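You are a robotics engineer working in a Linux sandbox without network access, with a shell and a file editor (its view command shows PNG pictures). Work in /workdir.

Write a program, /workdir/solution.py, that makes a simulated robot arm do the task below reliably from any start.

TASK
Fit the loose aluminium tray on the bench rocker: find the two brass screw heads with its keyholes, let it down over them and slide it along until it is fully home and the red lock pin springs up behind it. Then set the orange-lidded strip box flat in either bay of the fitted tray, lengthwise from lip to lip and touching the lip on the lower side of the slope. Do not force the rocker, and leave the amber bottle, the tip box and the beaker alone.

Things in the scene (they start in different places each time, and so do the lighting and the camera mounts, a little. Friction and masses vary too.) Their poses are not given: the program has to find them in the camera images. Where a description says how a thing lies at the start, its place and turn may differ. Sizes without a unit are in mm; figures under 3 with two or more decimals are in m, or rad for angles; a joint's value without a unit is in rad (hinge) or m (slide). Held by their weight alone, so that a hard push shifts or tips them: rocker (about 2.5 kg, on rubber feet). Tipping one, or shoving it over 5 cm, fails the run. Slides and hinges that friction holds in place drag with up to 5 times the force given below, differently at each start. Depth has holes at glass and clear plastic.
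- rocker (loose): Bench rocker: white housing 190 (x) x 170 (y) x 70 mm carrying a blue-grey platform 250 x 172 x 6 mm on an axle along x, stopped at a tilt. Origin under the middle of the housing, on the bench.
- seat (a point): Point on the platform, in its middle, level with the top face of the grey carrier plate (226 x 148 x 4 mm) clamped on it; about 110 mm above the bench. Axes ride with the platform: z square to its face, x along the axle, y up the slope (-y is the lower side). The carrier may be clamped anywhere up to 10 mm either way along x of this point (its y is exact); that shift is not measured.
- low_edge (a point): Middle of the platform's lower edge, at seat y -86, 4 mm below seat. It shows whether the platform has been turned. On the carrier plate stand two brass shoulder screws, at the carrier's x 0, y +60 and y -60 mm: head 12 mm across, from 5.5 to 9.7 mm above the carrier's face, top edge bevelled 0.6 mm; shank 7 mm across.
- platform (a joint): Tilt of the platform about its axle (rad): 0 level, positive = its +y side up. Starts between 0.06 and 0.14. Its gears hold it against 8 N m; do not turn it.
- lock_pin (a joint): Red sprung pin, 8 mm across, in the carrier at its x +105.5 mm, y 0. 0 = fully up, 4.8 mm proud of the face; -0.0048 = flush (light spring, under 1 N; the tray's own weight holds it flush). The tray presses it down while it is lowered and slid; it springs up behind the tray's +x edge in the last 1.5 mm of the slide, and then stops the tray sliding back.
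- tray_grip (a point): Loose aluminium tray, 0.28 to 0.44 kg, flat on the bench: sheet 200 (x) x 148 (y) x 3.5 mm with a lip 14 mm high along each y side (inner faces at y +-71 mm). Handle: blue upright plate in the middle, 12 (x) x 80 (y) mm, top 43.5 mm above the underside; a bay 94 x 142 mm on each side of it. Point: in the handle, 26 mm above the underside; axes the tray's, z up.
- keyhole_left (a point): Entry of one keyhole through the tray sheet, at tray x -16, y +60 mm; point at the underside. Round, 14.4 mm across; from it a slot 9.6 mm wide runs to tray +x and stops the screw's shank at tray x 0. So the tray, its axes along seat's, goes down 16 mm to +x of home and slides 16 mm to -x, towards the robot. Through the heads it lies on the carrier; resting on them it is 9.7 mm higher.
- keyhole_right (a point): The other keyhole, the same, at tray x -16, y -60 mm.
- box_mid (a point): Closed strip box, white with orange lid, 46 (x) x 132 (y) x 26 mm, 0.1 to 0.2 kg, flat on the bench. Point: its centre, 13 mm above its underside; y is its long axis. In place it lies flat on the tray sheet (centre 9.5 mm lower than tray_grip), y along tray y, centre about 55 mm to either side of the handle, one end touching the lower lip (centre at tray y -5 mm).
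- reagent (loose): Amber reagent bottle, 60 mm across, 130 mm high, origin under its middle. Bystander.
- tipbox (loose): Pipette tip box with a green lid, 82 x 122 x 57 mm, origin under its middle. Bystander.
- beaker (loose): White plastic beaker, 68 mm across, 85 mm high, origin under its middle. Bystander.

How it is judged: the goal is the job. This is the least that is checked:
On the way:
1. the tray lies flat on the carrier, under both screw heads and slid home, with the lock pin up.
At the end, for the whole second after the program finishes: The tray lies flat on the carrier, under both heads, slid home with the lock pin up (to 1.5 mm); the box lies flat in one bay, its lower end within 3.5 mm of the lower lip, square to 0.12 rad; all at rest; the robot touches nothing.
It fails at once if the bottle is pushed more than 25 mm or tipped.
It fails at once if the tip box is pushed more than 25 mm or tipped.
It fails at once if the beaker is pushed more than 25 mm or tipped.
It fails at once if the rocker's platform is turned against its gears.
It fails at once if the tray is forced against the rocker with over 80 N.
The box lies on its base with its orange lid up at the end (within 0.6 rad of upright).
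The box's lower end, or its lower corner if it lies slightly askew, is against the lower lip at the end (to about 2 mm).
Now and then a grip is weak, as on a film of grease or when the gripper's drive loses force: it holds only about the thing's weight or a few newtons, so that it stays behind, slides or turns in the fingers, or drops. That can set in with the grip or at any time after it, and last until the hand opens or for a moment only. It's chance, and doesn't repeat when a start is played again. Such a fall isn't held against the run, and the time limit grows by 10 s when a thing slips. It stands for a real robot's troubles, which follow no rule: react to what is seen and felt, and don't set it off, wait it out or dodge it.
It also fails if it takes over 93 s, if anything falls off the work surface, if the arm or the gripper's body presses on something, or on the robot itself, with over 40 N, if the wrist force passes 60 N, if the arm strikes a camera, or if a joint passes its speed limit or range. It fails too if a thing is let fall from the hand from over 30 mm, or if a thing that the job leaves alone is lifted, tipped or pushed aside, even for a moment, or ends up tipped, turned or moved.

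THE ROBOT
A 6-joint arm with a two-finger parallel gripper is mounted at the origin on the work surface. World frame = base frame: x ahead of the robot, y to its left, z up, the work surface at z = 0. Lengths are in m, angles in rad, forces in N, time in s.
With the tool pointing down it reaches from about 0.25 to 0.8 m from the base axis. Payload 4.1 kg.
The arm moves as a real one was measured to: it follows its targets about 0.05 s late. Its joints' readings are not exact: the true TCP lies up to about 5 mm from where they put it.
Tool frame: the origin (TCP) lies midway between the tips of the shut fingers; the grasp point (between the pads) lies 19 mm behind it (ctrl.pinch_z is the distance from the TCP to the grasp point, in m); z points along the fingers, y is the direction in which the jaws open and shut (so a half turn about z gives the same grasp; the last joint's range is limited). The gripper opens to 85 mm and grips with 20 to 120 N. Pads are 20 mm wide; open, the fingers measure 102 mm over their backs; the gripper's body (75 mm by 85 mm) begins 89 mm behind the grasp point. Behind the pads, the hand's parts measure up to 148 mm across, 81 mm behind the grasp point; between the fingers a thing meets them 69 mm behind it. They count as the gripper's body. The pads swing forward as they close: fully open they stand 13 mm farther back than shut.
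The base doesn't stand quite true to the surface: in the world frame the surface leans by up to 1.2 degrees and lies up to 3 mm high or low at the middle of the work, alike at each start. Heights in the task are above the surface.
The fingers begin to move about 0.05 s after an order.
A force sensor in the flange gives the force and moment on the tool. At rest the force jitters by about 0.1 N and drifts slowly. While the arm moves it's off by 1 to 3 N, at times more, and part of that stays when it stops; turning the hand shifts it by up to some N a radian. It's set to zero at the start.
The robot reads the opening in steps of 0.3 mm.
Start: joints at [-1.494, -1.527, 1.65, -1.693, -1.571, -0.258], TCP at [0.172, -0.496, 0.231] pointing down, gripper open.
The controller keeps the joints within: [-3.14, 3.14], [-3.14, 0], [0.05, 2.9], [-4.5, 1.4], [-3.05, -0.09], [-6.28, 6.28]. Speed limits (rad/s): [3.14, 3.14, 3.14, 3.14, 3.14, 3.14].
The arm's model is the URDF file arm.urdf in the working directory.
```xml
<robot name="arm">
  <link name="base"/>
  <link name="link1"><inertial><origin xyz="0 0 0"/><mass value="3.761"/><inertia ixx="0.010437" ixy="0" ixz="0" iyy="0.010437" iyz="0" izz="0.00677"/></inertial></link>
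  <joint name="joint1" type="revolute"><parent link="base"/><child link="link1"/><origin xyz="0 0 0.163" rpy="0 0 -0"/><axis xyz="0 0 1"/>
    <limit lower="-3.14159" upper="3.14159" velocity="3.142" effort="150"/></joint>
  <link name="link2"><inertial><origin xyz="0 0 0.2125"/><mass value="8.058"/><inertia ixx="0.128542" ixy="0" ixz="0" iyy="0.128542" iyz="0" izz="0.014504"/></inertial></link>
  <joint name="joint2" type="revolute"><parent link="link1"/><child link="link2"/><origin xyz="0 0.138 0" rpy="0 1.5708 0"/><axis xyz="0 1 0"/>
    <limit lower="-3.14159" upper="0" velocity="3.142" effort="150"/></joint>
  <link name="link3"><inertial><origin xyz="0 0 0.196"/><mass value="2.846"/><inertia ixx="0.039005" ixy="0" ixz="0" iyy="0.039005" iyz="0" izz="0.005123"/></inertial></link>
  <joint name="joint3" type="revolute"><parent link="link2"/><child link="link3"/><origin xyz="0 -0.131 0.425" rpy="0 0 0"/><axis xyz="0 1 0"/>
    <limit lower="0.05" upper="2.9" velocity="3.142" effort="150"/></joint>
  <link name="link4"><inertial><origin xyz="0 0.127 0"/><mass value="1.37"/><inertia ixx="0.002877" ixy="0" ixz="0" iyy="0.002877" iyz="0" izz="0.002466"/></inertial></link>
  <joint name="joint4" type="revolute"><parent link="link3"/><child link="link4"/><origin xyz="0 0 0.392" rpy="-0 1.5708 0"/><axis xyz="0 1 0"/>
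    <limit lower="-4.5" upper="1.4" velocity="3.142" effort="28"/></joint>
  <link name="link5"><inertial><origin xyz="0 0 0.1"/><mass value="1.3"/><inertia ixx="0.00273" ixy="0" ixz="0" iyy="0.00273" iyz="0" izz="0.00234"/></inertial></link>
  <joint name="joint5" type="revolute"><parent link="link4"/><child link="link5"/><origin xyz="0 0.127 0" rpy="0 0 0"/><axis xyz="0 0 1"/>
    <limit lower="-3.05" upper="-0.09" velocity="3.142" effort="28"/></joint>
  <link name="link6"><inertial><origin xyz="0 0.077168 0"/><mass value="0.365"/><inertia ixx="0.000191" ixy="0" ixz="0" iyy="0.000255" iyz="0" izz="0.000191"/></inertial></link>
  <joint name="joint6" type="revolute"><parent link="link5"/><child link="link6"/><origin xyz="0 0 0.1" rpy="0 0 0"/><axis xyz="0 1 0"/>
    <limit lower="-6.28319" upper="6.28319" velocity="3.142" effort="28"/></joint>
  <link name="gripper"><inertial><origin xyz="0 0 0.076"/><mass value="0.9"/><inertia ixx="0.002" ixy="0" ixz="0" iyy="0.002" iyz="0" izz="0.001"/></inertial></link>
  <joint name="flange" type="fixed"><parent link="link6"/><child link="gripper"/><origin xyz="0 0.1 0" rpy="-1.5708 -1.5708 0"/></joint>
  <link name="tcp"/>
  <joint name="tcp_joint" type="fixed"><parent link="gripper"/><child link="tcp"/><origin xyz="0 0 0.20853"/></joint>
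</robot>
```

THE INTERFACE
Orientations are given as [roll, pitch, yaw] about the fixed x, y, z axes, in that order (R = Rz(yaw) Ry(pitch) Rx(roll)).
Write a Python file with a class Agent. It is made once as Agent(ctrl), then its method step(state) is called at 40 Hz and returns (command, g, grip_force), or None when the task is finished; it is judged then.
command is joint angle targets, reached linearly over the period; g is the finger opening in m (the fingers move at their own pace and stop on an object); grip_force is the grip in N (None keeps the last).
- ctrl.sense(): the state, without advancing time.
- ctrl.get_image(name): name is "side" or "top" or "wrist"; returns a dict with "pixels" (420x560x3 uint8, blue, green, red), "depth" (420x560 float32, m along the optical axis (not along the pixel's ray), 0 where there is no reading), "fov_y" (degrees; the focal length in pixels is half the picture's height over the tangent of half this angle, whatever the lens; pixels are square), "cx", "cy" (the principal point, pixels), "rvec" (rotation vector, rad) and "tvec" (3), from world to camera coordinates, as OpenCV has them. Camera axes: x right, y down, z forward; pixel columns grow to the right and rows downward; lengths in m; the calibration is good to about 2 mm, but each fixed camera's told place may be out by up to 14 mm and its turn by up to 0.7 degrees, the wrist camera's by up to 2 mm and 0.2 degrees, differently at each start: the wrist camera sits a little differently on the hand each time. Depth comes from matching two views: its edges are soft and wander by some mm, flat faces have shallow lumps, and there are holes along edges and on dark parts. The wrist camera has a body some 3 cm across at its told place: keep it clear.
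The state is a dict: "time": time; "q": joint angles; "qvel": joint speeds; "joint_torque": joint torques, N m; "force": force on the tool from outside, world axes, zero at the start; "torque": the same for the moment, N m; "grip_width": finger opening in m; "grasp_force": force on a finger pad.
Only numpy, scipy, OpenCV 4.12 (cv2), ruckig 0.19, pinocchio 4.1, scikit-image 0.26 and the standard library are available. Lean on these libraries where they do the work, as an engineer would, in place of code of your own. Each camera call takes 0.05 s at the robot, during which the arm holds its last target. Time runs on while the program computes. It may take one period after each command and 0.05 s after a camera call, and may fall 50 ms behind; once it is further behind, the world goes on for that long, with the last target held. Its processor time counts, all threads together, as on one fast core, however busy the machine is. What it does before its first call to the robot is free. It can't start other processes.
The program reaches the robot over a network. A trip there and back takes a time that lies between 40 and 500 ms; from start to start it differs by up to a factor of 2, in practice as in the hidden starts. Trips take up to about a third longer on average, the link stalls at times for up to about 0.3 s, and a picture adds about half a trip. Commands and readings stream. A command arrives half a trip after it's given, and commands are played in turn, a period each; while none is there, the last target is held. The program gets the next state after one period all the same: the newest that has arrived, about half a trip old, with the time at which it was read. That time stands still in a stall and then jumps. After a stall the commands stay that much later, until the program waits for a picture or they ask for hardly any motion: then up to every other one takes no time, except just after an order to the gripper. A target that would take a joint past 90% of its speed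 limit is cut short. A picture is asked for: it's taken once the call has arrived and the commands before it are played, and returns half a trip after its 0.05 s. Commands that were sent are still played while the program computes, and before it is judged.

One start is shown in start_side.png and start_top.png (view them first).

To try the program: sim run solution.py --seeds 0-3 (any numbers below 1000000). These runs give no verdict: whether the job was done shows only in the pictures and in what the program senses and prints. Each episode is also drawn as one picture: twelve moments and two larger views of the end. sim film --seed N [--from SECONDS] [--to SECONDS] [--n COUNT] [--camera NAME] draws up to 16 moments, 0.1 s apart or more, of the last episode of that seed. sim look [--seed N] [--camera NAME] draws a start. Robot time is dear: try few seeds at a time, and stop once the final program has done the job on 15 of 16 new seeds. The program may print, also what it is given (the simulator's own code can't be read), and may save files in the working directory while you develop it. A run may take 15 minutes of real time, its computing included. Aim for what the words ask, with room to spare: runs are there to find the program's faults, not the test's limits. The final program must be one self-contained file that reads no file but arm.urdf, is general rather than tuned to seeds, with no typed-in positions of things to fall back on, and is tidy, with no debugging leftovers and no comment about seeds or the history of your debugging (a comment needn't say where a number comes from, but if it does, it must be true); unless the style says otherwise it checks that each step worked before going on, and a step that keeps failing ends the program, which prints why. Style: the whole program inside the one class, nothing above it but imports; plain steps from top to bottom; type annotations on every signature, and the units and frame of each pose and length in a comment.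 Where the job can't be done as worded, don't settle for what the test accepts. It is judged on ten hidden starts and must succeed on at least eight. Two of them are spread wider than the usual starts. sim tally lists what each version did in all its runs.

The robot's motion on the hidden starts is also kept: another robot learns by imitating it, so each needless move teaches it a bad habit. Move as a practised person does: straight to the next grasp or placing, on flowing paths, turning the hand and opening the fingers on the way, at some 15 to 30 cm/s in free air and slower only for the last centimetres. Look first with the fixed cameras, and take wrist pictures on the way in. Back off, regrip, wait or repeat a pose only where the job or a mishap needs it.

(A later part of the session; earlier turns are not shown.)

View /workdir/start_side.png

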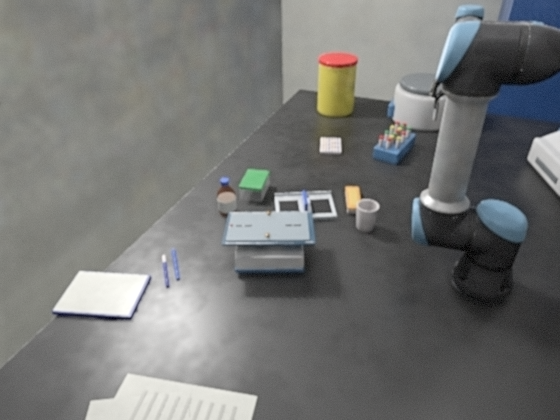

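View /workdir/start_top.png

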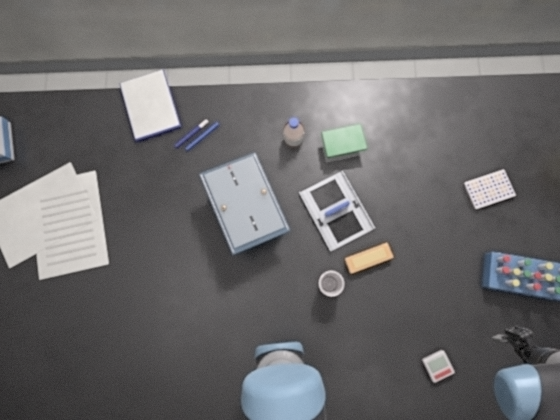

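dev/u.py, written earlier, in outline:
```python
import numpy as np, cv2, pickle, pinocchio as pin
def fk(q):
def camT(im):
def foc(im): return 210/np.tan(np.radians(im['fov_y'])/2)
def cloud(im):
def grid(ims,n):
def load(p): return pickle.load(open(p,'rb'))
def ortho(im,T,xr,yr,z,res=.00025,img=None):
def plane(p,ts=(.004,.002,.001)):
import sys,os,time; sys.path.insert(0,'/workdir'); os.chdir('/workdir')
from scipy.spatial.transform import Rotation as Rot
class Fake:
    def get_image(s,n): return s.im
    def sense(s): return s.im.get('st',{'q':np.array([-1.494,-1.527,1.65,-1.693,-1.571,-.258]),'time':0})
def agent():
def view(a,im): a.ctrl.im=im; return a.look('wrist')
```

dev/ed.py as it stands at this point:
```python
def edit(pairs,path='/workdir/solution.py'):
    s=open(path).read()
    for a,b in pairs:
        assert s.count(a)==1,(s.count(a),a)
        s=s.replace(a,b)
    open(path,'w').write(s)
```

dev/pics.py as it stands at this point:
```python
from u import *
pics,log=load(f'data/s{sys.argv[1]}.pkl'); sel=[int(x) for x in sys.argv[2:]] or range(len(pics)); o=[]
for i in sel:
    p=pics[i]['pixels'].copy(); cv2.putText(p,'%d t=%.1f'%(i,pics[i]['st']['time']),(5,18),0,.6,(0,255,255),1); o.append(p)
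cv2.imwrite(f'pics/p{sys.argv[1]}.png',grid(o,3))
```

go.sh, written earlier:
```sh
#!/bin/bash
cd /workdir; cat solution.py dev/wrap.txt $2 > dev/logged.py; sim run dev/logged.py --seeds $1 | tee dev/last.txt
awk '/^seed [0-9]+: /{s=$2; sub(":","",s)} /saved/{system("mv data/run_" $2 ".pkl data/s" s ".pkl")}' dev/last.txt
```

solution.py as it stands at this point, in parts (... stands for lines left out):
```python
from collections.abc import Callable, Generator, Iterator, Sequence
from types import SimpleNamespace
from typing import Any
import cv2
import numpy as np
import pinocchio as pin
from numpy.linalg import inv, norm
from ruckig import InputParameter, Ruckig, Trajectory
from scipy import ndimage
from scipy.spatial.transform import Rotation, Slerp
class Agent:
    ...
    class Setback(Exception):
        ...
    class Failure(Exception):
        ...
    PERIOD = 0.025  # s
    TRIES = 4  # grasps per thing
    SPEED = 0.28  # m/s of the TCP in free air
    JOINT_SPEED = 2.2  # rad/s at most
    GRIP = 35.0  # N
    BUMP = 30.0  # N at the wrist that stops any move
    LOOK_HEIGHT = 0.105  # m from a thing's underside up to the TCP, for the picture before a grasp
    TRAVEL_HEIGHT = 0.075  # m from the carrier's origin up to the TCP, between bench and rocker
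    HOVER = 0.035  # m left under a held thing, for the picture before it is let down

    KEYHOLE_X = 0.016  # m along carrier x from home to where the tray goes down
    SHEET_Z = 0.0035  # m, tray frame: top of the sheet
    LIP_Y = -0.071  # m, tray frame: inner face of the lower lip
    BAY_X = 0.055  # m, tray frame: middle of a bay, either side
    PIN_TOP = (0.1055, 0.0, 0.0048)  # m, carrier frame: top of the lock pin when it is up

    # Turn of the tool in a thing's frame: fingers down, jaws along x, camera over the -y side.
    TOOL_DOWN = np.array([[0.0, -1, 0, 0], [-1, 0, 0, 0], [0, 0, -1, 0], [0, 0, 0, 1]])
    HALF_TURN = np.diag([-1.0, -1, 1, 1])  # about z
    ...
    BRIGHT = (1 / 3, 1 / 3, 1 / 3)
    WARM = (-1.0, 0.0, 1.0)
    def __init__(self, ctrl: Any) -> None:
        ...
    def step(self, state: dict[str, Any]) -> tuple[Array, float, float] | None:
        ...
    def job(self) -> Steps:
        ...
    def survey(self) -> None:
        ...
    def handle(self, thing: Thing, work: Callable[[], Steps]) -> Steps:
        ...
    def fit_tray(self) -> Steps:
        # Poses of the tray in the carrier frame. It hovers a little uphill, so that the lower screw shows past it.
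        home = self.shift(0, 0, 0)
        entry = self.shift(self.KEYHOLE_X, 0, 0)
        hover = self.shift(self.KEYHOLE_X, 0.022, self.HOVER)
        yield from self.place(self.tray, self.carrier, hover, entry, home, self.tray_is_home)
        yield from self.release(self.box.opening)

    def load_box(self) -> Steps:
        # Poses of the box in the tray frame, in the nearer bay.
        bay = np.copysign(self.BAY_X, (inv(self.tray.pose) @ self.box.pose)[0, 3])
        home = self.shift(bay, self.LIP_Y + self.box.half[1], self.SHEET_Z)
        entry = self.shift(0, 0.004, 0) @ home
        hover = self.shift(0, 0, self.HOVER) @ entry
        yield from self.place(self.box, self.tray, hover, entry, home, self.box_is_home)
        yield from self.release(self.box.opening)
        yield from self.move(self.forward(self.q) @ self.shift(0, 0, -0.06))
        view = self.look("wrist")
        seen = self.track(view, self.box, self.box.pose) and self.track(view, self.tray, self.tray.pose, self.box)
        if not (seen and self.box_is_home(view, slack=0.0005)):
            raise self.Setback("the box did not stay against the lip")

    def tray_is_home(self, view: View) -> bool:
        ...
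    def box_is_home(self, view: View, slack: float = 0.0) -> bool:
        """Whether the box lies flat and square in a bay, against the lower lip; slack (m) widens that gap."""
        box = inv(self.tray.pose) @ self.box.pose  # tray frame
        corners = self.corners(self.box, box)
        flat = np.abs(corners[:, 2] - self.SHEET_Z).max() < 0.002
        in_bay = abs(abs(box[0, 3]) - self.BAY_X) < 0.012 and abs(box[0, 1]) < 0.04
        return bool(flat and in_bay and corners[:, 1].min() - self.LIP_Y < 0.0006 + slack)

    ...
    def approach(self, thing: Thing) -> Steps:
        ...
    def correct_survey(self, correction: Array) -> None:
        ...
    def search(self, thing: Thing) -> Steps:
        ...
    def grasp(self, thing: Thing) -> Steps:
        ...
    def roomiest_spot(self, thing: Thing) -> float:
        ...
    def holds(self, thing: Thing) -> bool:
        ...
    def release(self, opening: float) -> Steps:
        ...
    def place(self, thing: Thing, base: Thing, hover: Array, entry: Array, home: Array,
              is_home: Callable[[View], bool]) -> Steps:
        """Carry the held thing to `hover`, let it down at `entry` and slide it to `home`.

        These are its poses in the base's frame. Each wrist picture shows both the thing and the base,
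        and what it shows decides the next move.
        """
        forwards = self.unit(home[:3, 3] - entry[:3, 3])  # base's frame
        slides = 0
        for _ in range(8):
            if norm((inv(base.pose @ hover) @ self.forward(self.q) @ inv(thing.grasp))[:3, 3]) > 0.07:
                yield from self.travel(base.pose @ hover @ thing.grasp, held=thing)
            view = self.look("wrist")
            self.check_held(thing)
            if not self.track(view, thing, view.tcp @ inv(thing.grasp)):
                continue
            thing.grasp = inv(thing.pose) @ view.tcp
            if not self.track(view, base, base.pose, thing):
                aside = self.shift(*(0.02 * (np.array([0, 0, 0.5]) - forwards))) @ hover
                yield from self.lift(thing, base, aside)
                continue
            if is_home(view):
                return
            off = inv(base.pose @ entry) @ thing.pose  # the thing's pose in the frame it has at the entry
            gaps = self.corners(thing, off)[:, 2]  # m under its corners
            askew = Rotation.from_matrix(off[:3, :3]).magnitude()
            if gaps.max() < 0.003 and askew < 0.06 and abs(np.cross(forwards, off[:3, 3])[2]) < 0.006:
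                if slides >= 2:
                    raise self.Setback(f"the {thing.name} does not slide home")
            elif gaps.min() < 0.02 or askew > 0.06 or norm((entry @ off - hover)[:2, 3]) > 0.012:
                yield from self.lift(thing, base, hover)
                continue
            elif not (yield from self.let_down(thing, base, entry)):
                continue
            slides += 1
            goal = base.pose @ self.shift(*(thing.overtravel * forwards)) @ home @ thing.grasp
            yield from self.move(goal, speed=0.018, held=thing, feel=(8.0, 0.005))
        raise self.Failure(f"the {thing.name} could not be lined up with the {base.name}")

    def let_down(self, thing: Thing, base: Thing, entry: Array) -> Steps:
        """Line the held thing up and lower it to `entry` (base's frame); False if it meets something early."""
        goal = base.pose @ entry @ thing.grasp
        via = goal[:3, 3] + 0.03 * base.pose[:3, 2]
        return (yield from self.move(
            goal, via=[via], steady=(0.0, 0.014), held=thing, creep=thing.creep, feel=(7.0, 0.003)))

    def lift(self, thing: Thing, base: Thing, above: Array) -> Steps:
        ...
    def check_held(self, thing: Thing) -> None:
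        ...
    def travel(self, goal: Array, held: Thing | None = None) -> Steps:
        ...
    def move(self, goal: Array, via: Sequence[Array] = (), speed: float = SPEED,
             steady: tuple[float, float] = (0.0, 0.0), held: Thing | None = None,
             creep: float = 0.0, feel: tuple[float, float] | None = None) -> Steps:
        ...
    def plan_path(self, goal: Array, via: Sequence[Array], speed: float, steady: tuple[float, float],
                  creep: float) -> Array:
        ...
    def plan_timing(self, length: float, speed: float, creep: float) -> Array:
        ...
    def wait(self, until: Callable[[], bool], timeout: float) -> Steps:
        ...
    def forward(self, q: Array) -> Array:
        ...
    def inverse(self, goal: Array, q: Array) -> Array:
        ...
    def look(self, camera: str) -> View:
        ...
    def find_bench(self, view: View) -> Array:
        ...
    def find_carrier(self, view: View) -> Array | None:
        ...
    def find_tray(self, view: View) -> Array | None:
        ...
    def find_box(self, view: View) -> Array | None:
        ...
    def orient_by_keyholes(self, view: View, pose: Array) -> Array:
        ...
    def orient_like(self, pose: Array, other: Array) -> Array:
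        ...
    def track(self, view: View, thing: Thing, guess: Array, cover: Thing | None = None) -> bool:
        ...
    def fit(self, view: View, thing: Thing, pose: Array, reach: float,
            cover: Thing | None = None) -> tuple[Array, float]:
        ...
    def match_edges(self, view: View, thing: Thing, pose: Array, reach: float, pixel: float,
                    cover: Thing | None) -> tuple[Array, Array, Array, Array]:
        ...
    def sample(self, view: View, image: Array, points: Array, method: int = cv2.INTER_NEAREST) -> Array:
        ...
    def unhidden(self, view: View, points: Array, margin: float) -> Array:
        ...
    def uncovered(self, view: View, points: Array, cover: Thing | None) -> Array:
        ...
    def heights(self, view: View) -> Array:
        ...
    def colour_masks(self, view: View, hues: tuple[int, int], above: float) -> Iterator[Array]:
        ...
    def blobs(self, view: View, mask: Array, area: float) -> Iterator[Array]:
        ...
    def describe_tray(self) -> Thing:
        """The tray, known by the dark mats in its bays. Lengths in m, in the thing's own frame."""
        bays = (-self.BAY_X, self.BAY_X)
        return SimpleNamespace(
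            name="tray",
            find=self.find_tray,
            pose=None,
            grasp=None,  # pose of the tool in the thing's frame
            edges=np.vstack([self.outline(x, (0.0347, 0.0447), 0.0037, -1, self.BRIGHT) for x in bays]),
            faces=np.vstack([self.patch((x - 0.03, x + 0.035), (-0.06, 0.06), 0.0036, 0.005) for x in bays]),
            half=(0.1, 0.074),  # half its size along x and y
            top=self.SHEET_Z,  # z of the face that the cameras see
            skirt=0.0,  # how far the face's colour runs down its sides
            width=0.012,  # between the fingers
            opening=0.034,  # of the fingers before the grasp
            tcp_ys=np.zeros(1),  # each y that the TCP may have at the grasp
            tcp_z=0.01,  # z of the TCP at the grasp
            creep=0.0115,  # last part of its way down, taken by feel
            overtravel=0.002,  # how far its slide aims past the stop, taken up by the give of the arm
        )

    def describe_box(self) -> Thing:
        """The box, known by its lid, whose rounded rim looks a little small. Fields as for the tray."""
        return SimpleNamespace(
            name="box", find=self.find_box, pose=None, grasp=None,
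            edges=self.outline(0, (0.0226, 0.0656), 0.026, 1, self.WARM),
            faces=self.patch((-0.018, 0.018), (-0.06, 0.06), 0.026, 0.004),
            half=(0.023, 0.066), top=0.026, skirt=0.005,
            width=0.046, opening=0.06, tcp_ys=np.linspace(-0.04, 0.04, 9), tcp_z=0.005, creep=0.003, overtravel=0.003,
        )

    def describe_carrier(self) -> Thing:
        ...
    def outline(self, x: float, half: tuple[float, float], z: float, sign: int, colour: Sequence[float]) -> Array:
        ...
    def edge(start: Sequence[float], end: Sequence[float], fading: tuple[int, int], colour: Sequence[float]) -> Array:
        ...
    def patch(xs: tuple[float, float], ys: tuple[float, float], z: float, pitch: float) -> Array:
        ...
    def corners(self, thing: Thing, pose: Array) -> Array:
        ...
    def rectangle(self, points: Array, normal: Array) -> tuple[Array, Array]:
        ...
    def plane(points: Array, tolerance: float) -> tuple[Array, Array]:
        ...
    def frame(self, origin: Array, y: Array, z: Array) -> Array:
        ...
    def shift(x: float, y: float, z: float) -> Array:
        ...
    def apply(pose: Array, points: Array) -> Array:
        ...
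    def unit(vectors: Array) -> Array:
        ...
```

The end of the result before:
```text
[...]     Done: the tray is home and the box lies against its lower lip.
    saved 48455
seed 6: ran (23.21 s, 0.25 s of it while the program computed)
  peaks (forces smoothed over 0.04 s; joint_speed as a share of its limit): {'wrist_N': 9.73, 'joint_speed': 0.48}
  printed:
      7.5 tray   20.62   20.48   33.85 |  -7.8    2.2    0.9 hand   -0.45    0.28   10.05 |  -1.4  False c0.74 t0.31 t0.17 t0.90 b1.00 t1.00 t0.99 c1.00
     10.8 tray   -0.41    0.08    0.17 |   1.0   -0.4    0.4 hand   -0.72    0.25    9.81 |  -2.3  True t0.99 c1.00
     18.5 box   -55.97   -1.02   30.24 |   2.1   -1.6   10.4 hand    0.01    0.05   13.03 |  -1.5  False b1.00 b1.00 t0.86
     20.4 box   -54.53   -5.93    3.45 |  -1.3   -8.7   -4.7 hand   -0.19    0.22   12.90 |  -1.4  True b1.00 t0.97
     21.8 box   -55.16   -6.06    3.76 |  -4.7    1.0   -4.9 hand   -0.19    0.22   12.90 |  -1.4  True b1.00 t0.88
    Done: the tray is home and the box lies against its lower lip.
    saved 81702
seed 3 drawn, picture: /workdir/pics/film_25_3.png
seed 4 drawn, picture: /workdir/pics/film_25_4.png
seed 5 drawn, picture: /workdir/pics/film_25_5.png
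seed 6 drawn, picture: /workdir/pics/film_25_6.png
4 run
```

```bash
cd /workdir/dev; cat > t6.py <<'E'
from u import *
a=agent(); O=[]
def resid(v,th,p,cover=None):
    px=np.linalg.norm(p[:3,3]-v.eye)/v.focal; sp,ac,vis,fo=a.match_edges(v,th,p,3*px,px,cover); E=th.edges; fad=E[:,3:6]@p[:3,:3].T
    off=np.sum(ac*(v.eye-sp),1)/np.sum(ac*fad,1); s=''
    key=np.c_[abs(E[:,4]),np.where(E[:,4]!=0,E[:,1],E[:,0])].round(4); sg=E[:,3]+E[:,4]
    for k in np.unique(key,axis=0):
        m=(key==k).all(1)&fo
        if m.sum()>3: s+=' %s%.0f:%+.2f'%('xy'[int(k[0])],k[1]*1e3,np.median((off*sg)[m])*1e3)
    return s
for sd in range(7):
    pics,log=load(f'data/s{sd}.pkl'); a.ctrl.im=pics[0]; a.top_correction=None; a.survey()
    v=view(a,pics[1]); t=a.orient_like(a.find_tray(v),a.tray.pose); print(sd,'first',resid(v,a.tray,t))
    v=view(a,pics[-1]); b=a.orient_like(a.find_box(v),a.carrier.pose); a.box.pose=b; side=np.sign((inv(a.carrier.pose)@b)[0,3]); t,s=a.fit(v,a.tray,b@a.shift(-side*.055,.005,-.0035),.007,a.box)
    print('   last',resid(v,a.tray,t,a.box),'| box',resid(v,a.box,b),pp(inv(t)@b))
    c=a.apply(v.projection,a.apply(b,np.array([0,-.066,.026]))); u_,w=(c[:2]/c[2]).astype(int); o=cv2.resize(pics[-1]['pixels'][w-20:w+35,u_-75:u_+75],None,fx=6,fy=6,interpolation=cv2.INTER_CUBIC)
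    for P,col in ((a.apply(t,np.array([[x,y,.014] for x in np.arange(-.1,.1,.004) for y in (-.071,-.074)])),(0,0,255)),(a.apply(b,np.array([[x,-.066,.025] for x in np.arange(-.023,.024,.003)])),(0,255,0))):
        uv=a.apply(v.projection,P); uv=(uv[:,:2]/uv[:,2:]-(u_-75,w-20)+.5)*6-.5
        for k in uv: cv2.circle(o,tuple(k.round().astype(int)),1,col,-1)
    O.append(o)
cv2.imwrite('pics/m.png',grid(O[1:],2))
E
python t6.py
```

View /workdir/pics/m.png

```text
0 first  x-90:-0.12 x-20:+0.01 x20:+0.03 x90:+0.07 y-45:-0.02 y45:+0.02
   last  x-90:-0.17 x-20:+0.05 x20:-0.13 x90:+0.17 y-45:-0.07 y45:+0.10 | box  x-23:+0.01 x23:+0.01 y-66:+0.25 y66:-0.71    55.05    -5.59     3.60 |    -4.5      6.9      3.9
1 first  x-90:+0.19 x-20:+0.12 x20:-0.19 x90:-0.22 y-45:+0.06 y45:-0.07
   last  x-90:+0.04 x-20:+0.17 x90:-0.23 y-45:+0.01 y45:-0.01 | box  x-23:+0.13 x23:-0.16 y-66:+0.29 y66:-1.20   -55.00    -5.37     3.35 |     0.1      4.6     -2.1
2 first  x-90:-0.40 x-20:-0.07 x20:+0.10 x90:+0.25 y-45:-0.10 y45:+0.14
   last  x-90:-0.47 x-20:+0.00 x20:-0.00 x90:+0.32 y-45:-0.17 y45:+0.23 | box  x-23:-0.02 x23:+0.03 y-66:+0.30 y66:-0.41    55.66    -5.58     3.53 |    -5.5     -3.0      6.1
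3 first  x-90:+0.03 x-20:-0.00 x20:-0.00 x90:-0.02 y-45:+0.01 y45:-0.02
   last  x-90:-0.22 x-20:+0.17 x90:-0.01 y-45:+0.04 y45:-0.04 | box  x-23:+0.20 x23:-0.13 y-66:+0.28 y66:-0.84   -55.02    -5.68     3.45 |    -2.8     13.4      2.3
4 first  x-90:-0.34 x-20:+0.05 x20:-0.07 x90:+0.27 y-45:-0.11 y45:+0.20
   last  x-90:-0.51 x-20:+0.05 x20:-0.12 x90:+0.30 y-45:-0.18 y45:+0.24 | box  x-23:-0.04 x23:+0.05 y-66:+0.01 y66:-0.02    55.35    -6.55     3.61 |    -1.8      1.5      2.9
5 first  x-90:-0.19 x-20:-0.01 x20:+0.01 x90:+0.21 y-45:-0.06 y45:+0.11
   last  x-90:-0.22 x-20:+0.03 x20:-0.09 x90:+0.21 y-45:-0.02 y45:+0.03 | box  x-23:+0.01 x23:-0.01 y-66:+0.31 y66:-0.53    55.28    -5.74     3.58 |    -4.9      1.6      3.4
6 first  x-90:-0.25 x-20:-0.01 x20:-0.03 x90:+0.30 y-45:-0.09 y45:+0.18
   last  x-90:-0.54 x-20:+0.02 x20:-0.16 x90:+0.19 y-45:-0.05 y45:+0.10 | box  x-23:-0.05 x23:+0.06 y-66:+0.34 y66:-0.24   -55.14    -6.08     3.78 |    -4.4      0.4     -4.8
```

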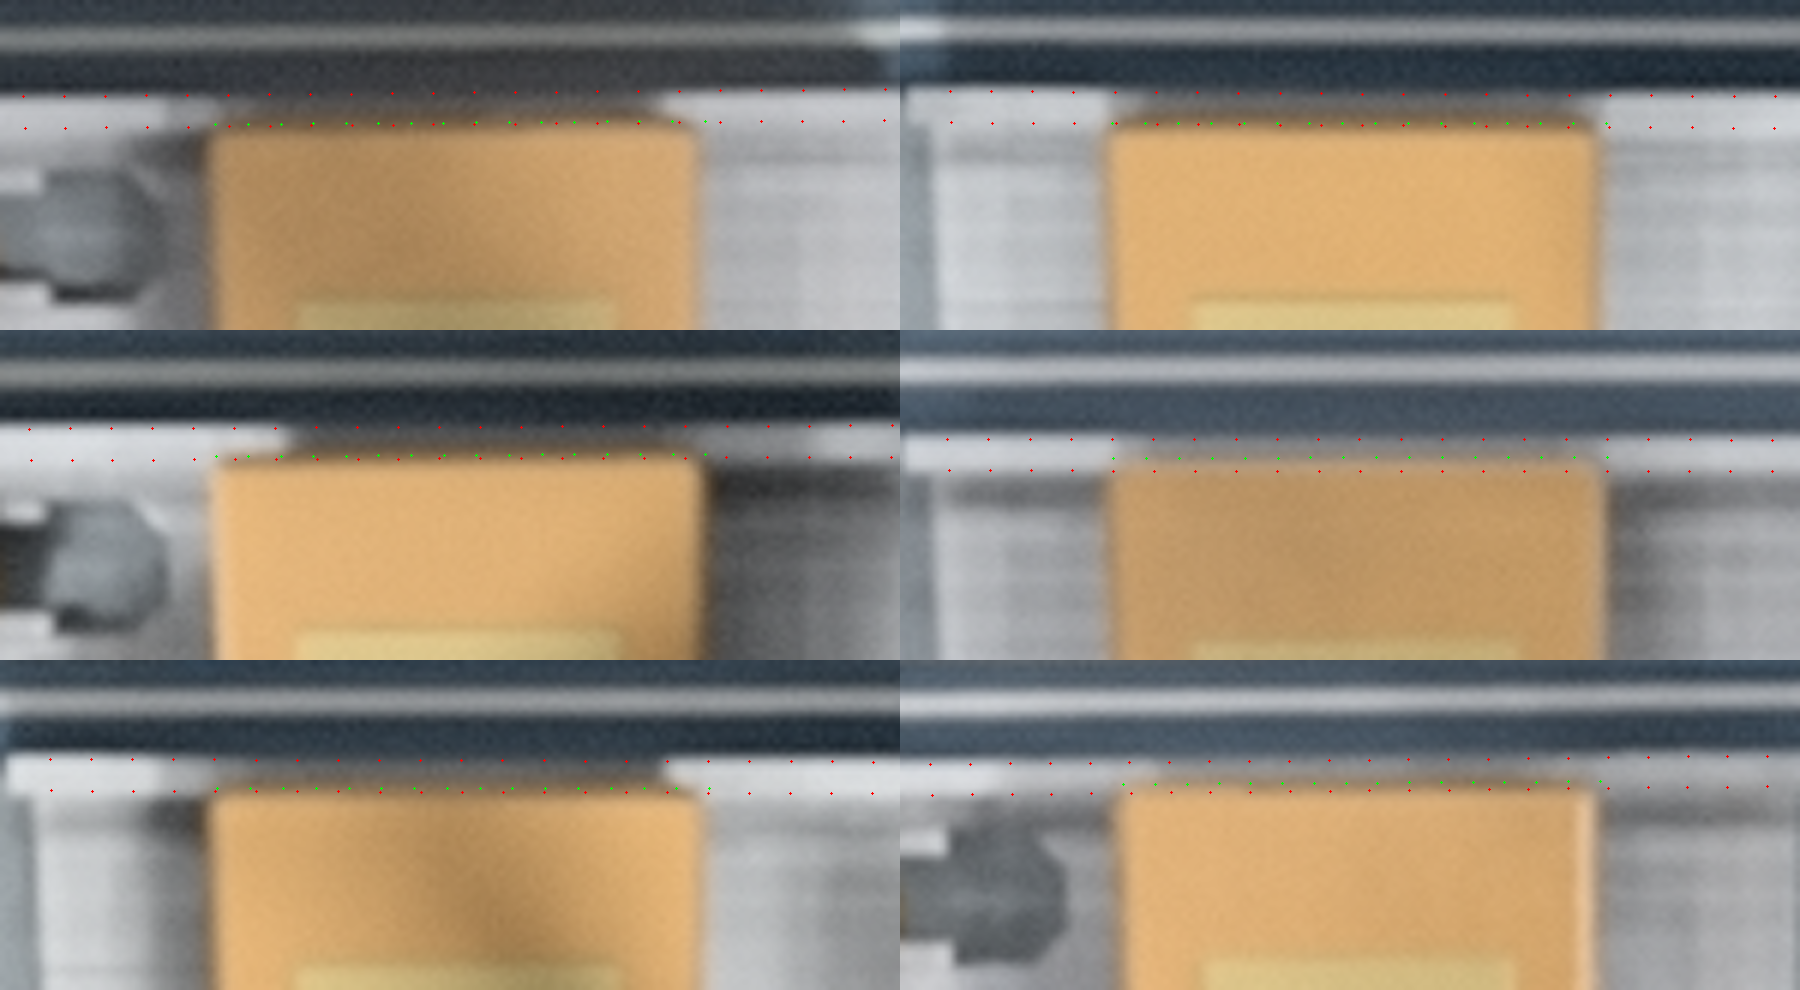

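```bash
cd /workdir/dev; cat > fo.py <<'E'
from u import *
for sd in sys.argv[1:]:
    pics,log=load(f'data/s{sd}.pkl'); out=''
    for a,b in zip(pics[1:],pics[2:]):
        g=log[a['i']-1][0]['grip_width']
        if log[a['i']-1][2]!=0 or log[b['i']-1][2]!=0: continue
        R=fk(b['q'])[:3,:3]@np.array([[0,-1,0],[-1,0,0],[0,0,-1]]); F=np.array([R.T@(s['force']-a['st']['force']) for s,_,_ in log[a['i']+1:b['i']]]); e=R.T@(b['st']['force']-a['st']['force'])
        out+=' | %s maxz %.1f maxlat %.1f end %s'%('tray' if g<.02 else 'box',F[:,2].max(),np.hypot(F[:,0],F[:,1]).max(),e.round(1))
    print(sd,out)
E
python fo.py 0 1 2 3 4 5 6
```

```text
0  | tray maxz 7.2 maxlat 3.6 end [12.4  1.1 -0.6] | box maxz 9.9 maxlat 5.5 end [0.5 6.6 5.2]
1  | tray maxz 5.7 maxlat 2.6 end [ 9.2  0.3 -1.5] | tray maxz 0.6 maxlat 0.3 end [ 2.4 -0.   5.9] | box maxz 6.9 maxlat 3.1 end [1.6 4.7 2.2]
2  | tray maxz 6.9 maxlat 3.1 end [10.1  0.9 -0.5] | box maxz 14.8 maxlat 7.3 end [0.6 6.5 7.3]
3  | tray maxz 5.4 maxlat 2.3 end [ 9.2  0.8 -0.5] | box maxz 5.1 maxlat 4.5 end [1.6 4.5 0.7]
4  | tray maxz 11.7 maxlat 5.7 end [9.6 1.5 2. ] | box maxz 13.9 maxlat 6.0 end [-0.2  6.6  6.5]
5  | tray maxz 7.3 maxlat 3.4 end [8.2 0.4 0.2] | box maxz 9.4 maxlat 4.1 end [0.3 4.7 4.8]
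6  | tray maxz 6.4 maxlat 3.1 end [7.6 0.4 0.2] | box maxz 3.9 maxlat 1.6 end [1.2 3.1 0.6]
```

```bash
cd /workdir/dev; python - <<'E'
from ed import edit
edit([
("\n    KEYHOLE_X =","    SKIM = 0.0003  # m left under a thing as it slides, so that the stiff arm does not press it down\n\n    KEYHOLE_X ="),
("            goal = base.pose @ self.shift(*(thing.overtravel * forwards)) @ home @ thing.grasp\n","            goal = base.pose @ self.shift(*thing.overtravel * forwards[:2], self.SKIM) @ home @ thing.grasp\n"),
("        goal = base.pose @ entry @ thing.grasp\n","        goal = base.pose @ self.shift(0, 0, self.SKIM) @ entry @ thing.grasp\n"),
("overtravel=0.003,","overtravel=0.0035,"),
("self.LIP_Y < 0.0006 + slack","self.LIP_Y < 0.0004 + slack"),
("creep=0.0115,","creep=0.011,"),
])
E
cat > inj.txt <<'E'
_B3 = Agent
class Agent(_B3):
    def place(s, thing, base, hover, *a):
        d=_DROP.pop(thing.name,None)
        if d is not None: s._arm=(thing,base.pose@hover,d)
        return (yield from super().place(thing,base,hover,*a))
    def let_down(s,thing,*a):
        if getattr(s,'_arm',None) and s._arm[2]<0: s._fire=int(-s._arm[2]*40); s._th=thing; s._arm=None
        return (yield from super().let_down(thing,*a))
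    def step(s, st):
        r=super().step(st)
        if r is None: return r
        if getattr(s,'_arm',None) and s._arm[2]>0:
            th,T,d=s._arm
            if norm((s.forward(s.q)@inv(th.grasp)-T)[:2,3])<d: s._fire=0; s._th=th; s._arm=None
        if getattr(s,'_fire',None) is not None:
            s._fire-=1
            if s._fire==-1: print('INJECT',s._th.name,round(st['time'],1))
            if -7<=s._fire<0: return r[0],max(r[1],s._th.width+.001),r[2]
        return r
E
cd ..; t(){ (cat dev/wrap2.txt dev/inj.txt; echo "_DROP=dict(tray=$2,box=$3)") > dev/w3.txt; dev/go.sh $1 dev/w3.txt; }; t 10 0.25 0.3; t 11 0.13 0.11; t 12 0.04 0.03
```

```text
seed 10: ran (33.38 s, 0.55 s of it while the program computed)
  peaks (forces smoothed over 0.04 s; joint_speed as a share of its limit): {'wrist_N': 9.79, 'joint_speed': 0.53}
  printed:
    INJECT tray 5.9
    Setback at 6.6 s: the tray slipped out of the fingers.
     12.7 tray   19.05   25.73   33.12 | -12.5    5.2   -5.6 hand   -2.08   -0.28   10.68 |  -3.3  False c0.88 t0.96 b1.00 t1.00 t1.00 t0.99 c1.00
     16.4 tray   -0.58    0.25    0.66 |   2.6   -3.2   -0.7 hand   -2.45   -0.31   10.48 |  -5.5  True t0.99 c1.00
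    INJECT box 22.6
    Setback at 23.2 s: the box slipped out of the fingers.
     28.8 box    55.63   -1.84   38.77 |  -0.8   -6.6    3.4 hand   -1.47    0.24    5.56 |  -0.1  False b1.00 b1.00 b0.98 t1.00
     30.6 box    54.96   -5.27    3.78 |  -0.9   -6.8   12.3 hand   -2.06    0.40    5.41 |   2.5  True b1.00 t1.00
     32.0 box    54.93   -5.90    3.49 |  -5.8    4.8    5.9 hand   -2.06    0.40    5.41 |   2.5  True b1.00 t0.99
    Done: the tray is home and the box lies against its lower lip.
    saved 66976
seed 10 drawn, picture: /workdir/pics/film_26_10.png
1 run
seed 11: ran (16.37 s, 0.52 s of it while the program computed)
  peaks (forces smoothed over 0.04 s; joint_speed as a share of its limit): {'wrist_N': 5.98, 'joint_speed': 0.34}
  printed:
    Setback at 5.2 s: the tray slipped out of the fingers.
    INJECT tray 9.0
    Setback at 9.5 s: the tray slipped out of the fingers.
    Stopped: no camera shows the tray the right way up.
    saved 69463
seed 11 drawn, picture: /workdir/pics/film_27_11.png
1 run
seed 12: stopped at 7.35 s: the force at the wrist passed 60 N (7.35 s, 0.14 s of it while the program computed)
  peaks (forces smoothed over 0.04 s; joint_speed as a share of its limit): {'wrist_N': 60.44, 'joint_speed': 0.38}
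  printed:
    INJECT tray 6.7
    Setback at 7.1 s: the tray slipped out of the fingers.
seed 12 drawn, picture: /workdir/pics/film_28_12.png
1 run
```

```bash
cd /workdir; sim film --seed 12 --from 6.5 --to 7.4 --n 9 --camera wrist; sim film --seed 12 --from 6.5 --to 7.4 --n 9 --camera side; cd dev; python pics.py 11 2 3 4 5
```

View /workdir/pics/p11.png

View /workdir/pics/film_27_11.png

View /workdir/pics/film_28_12.png

```text
picture: /workdir/pics/part_0_12.png
picture: /workdir/pics/part_1_12.png
```

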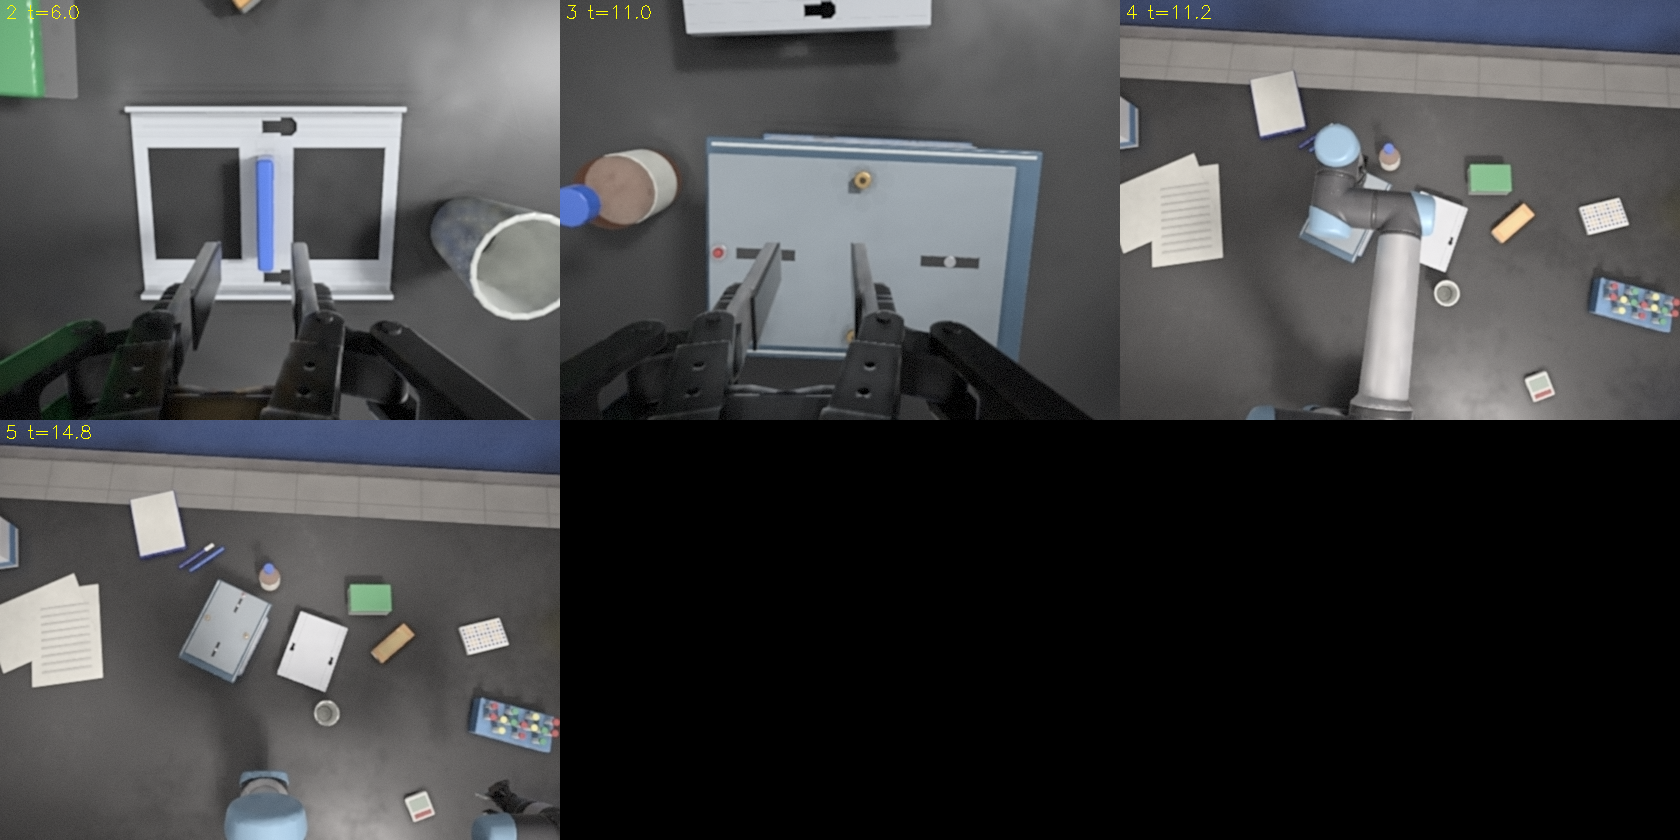

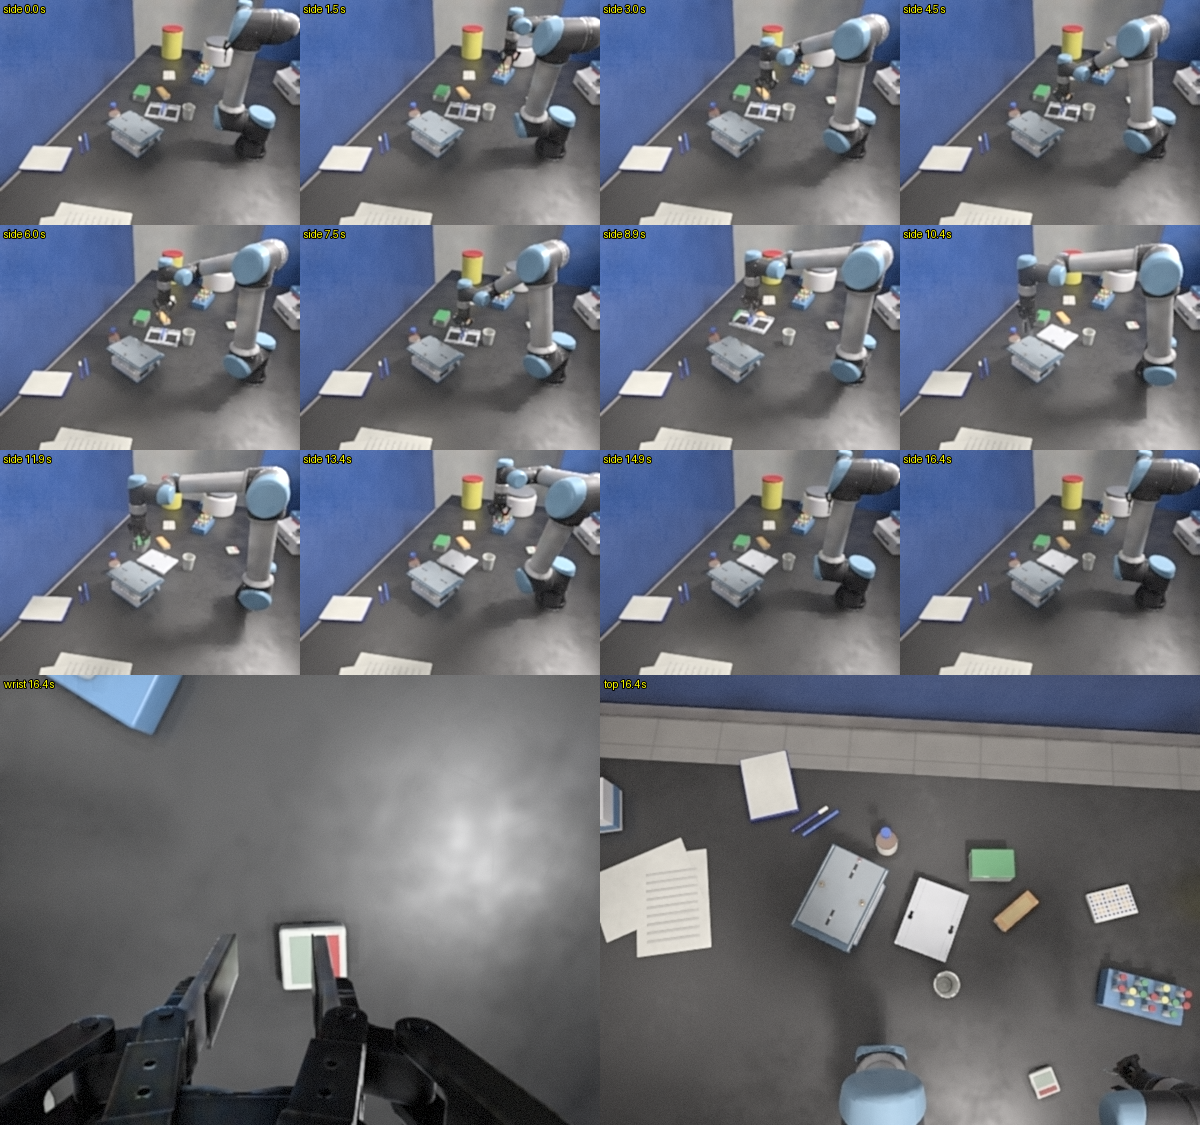

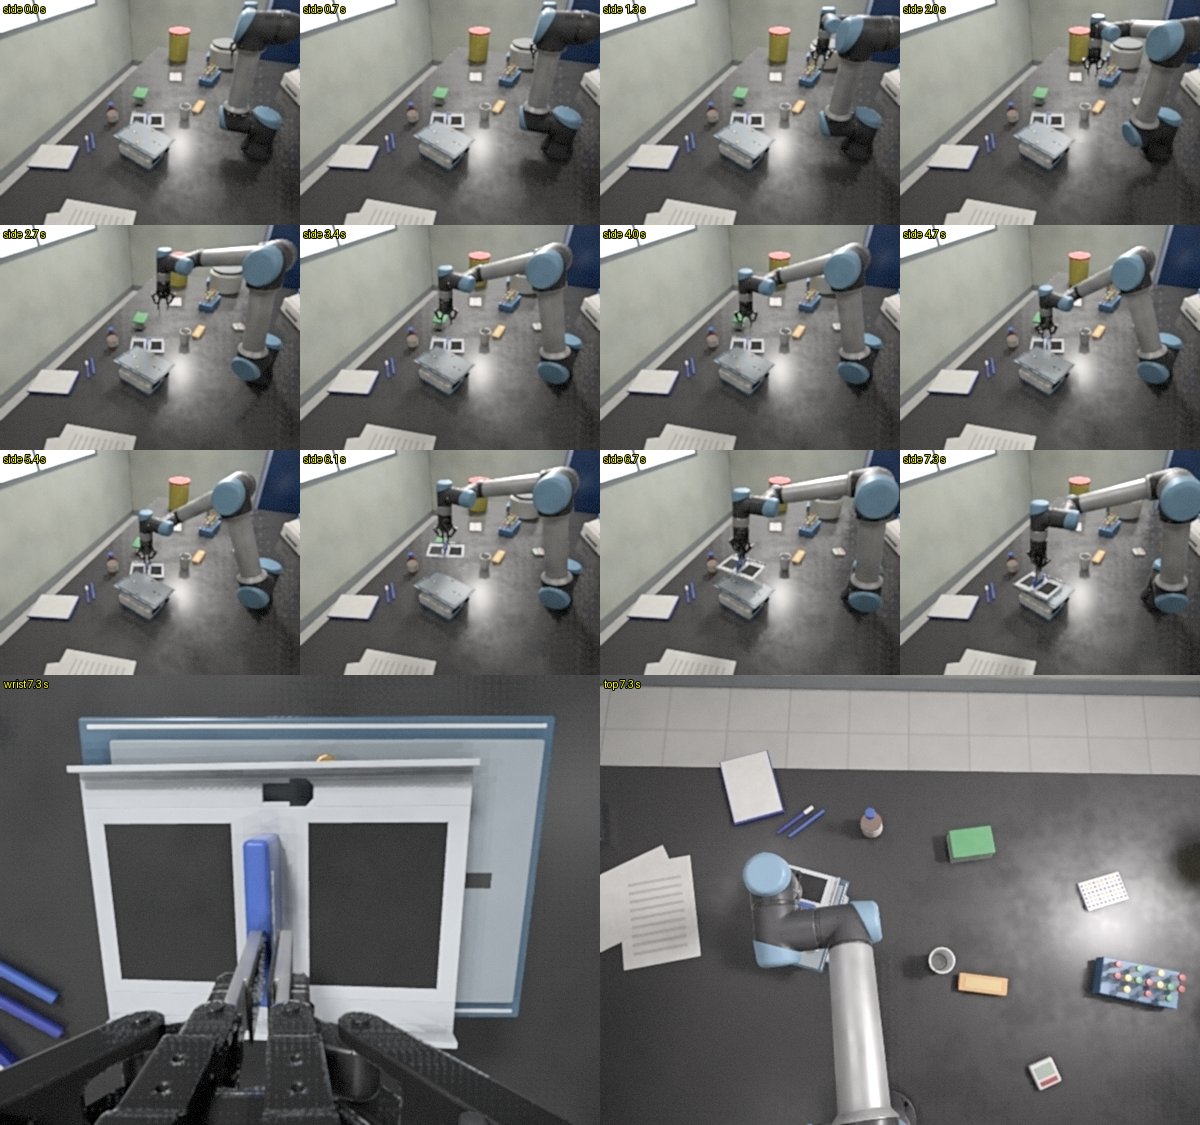

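```bash
cd /workdir/dev; python - <<'E'
from ed import edit
edit([
("    HOVER = 0.035  # m left under a held thing, for the picture before it is let down\n",""),
('''        # Poses of the tray in the carrier frame. It hovers a little uphill, so that the lower screw shows past it.
''','''        # Poses of the tray in the carrier frame. It hovers a little uphill, so that the lower screw shows past it,
        # and high enough for the fingertips to clear its handle should it drop on the screws.
'''),
("self.shift(self.KEYHOLE_X, 0.022, self.HOVER)","self.shift(self.KEYHOLE_X + 0.004, 0.024, 0.045)"),
("self.shift(0, 0, self.HOVER) @ entry","self.shift(0, 0, 0.037) @ entry"),
("tcp_z=0.01,  #","tcp_z=0.012,  #"),
("        via = goal[:3, 3] + 0.03 * base.pose[:3, 2]\n","        via = goal[:3, 3] + 0.033 * base.pose[:3, 2]\n"),
("    TRAVEL_HEIGHT = 0.075","    TRAVEL_HEIGHT = 0.078"),
])
E
cd ..; t(){ (cat dev/wrap2.txt dev/inj.txt; echo "_DROP=dict(tray=$2,box=$3)") > dev/w3.txt; dev/go.sh $1 dev/w3.txt; }; t 12 0.04 0.03; t 13 -0.35 0.11; t 14 0.08 -0.35
```

```text
seed 12: ran (34.22 s, 0.22 s of it while the program computed)
  peaks (forces smoothed over 0.04 s; joint_speed as a share of its limit): {'wrist_N': 11.38, 'joint_speed': 0.39}
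  printed:
    INJECT tray 6.6
    Setback at 7.1 s: the tray slipped out of the fingers.
      9.8 tray   33.92   14.28    7.29 |   6.1   84.3    8.7 hand   -1.27    0.38   12.33 |  -1.6  False c0.64 t1.00 b1.00 t1.00 t1.00 t1.00 c1.00
     11.1 tray   19.90   24.23   44.33 |  -4.7    0.6    0.2 hand   -1.25    0.37   12.25 |  -0.8  False t1.00 c1.00
     14.4 tray   -0.65    0.28    0.40 |   3.2   -2.7   -0.3 hand   -1.40    0.30   12.29 |  -3.7  True t1.00 c1.00
    INJECT box 21.3
    Setback at 21.8 s: the box slipped out of the fingers.
     24.8 box   -53.44   -7.26    8.25 | -80.9   -4.7    9.8 hand   -1.40    0.19    5.32 |  -5.1  False b1.00 b1.00 b0.98 t1.00
    Setback at 25.4 s: the box slipped out of the fingers.
     28.4 box   -62.40   -8.30    8.85 | -83.5   -1.2    0.3 hand   -1.36    0.34    5.13 |  -0.7  False b0.98 b1.00 t0.95
     29.6 box   -54.79   -1.02   40.61 |  -1.0    0.4    1.1 hand   -1.47    0.17    5.24 |  -1.3  False b1.00 t0.89
     31.4 box   -55.00   -5.98    3.33 |  -0.8    3.7   -3.8 hand   -1.31    0.10    5.23 |   2.7  True b1.00 t1.00
     32.8 box   -55.05   -6.48    3.66 |  -4.5   -2.6   -0.8 hand   -1.31    0.10    5.23 |   2.7  True b1.00 t0.96
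    Done: the tray is home and the box lies against its lower lip.
    saved 87121
seed 12 drawn, picture: /workdir/pics/film_29_12.png
1 run
seed 13: ran (33.69 s, 0.46 s of it while the program computed)
  peaks (forces smoothed over 0.04 s; joint_speed as a share of its limit): {'wrist_N': 47.15, 'joint_speed': 0.45}
  printed:
      7.2 tray   22.99   24.98   43.17 |   1.5   -0.7    1.0 hand   -0.15    0.00   12.30 |  -0.5  False c0.77 t0.95 b1.00 t1.00 t0.99 c1.00
    INJECT tray 7.5
      8.1 tray   15.68   -1.24   -0.09 |  -1.6   -1.0    0.2 hand    0.25    1.44   27.11 |   1.8  False t0.69 c1.00
      8.9 tray   15.43   -1.21   -0.17 |  -0.5    1.8    0.8 hand    0.06    1.38   27.51 |   0.7  False t1.00 c1.00
      9.6 tray   14.78   -0.96   -0.10 |  -0.8    0.3   -0.9 hand    0.11    1.36   27.54 |   1.4  False t0.98 c1.00
    Setback at 9.6 s: the tray does not slide home.
     12.4 tray   14.96   -0.97   -0.10 |  -0.4    1.1   -0.4 hand   -0.03    0.15   12.45 |  -0.0  False t1.00 t1.00 c1.00
     13.9 tray   -0.68   -0.06    0.55 |   2.9   -1.8   -0.1 hand   -0.15    0.15   12.49 |  -1.0  True t1.00 c0.99
    INJECT box 21.2
    Setback at 21.8 s: the box slipped out of the fingers.
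     29.3 box    52.97   -0.46   39.54 |   2.9    5.5    3.6 hand    0.72   -0.88    5.72 |  -1.2  False b1.00 b0.00 b0.00 b0.00 b0.96 b1.00 b0.97 t1.00
     31.0 box    54.58   -4.87    4.16 |   6.4   -1.9    9.6 hand    0.44   -1.16    5.79 |  -6.6  True b0.98 t0.95
     32.2 box    54.83   -5.41    3.71 |  -0.8    9.2    6.1 hand    0.44   -1.16    5.79 |  -6.6  True b1.00 t0.99
    Done: the tray is home and the box lies against its lower lip.
    saved 75719
seed 13 drawn, picture: /workdir/pics/film_30_13.png
1 run
seed 14: ran (29.76 s, 0.37 s of it while the program computed)
  peaks (forces smoothed over 0.04 s; joint_speed as a share of its limit): {'wrist_N': 47.28, 'joint_speed': 0.28}
  printed:
    INJECT tray 6.5
    Setback at 7.0 s: the tray slipped out of the fingers.
      9.8 tray   11.95  -18.22   -1.92 | -63.6   70.7   63.8 hand   -0.69    0.16   12.03 |  -2.2  False c0.66 t0.96 b1.00 t1.00 t0.99 t0.98 c0.67
     11.6 tray   16.28   17.46   52.77 | -20.4  -71.7    6.2 hand   -0.61    0.14   12.07 |  -2.7  False t0.98 c0.98
     12.4 tray   19.98   23.71   44.62 |  -0.7    1.6   -0.7 hand   -0.72    0.23   12.11 |  -1.0  False t1.00 c1.00
     15.6 tray   -0.65    0.25    0.66 |   5.8   -3.0   -0.0 hand   -0.75    0.19   11.99 |  -6.7  True t1.00 c1.00
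     25.2 box   -55.17    0.34   39.92 |   5.1    4.0    1.5 hand   -0.54   -0.71    5.54 |  -2.3  False b1.00 b0.94 t0.93
    INJECT box 25.6
     26.2 box   -54.38   -2.22    3.46 |  -3.1    1.0   -1.2 hand   -0.50    0.79    8.11 |   0.7  False b0.93 t0.92
     27.0 box   -55.50   -5.63    3.54 |   6.3    7.1   -0.0 hand   -0.42    0.14    7.78 |  -7.8  True b0.94 t1.00
     28.2 box   -55.58   -6.56    3.56 |  -2.0    9.0    1.5 hand   -0.42    0.14    7.78 |  -7.8  True b1.00 t0.95
    Done: the tray is home and the box lies against its lower lip.
    saved 74916
seed 14 drawn, picture: /workdir/pics/film_31_14.png
1 run
```

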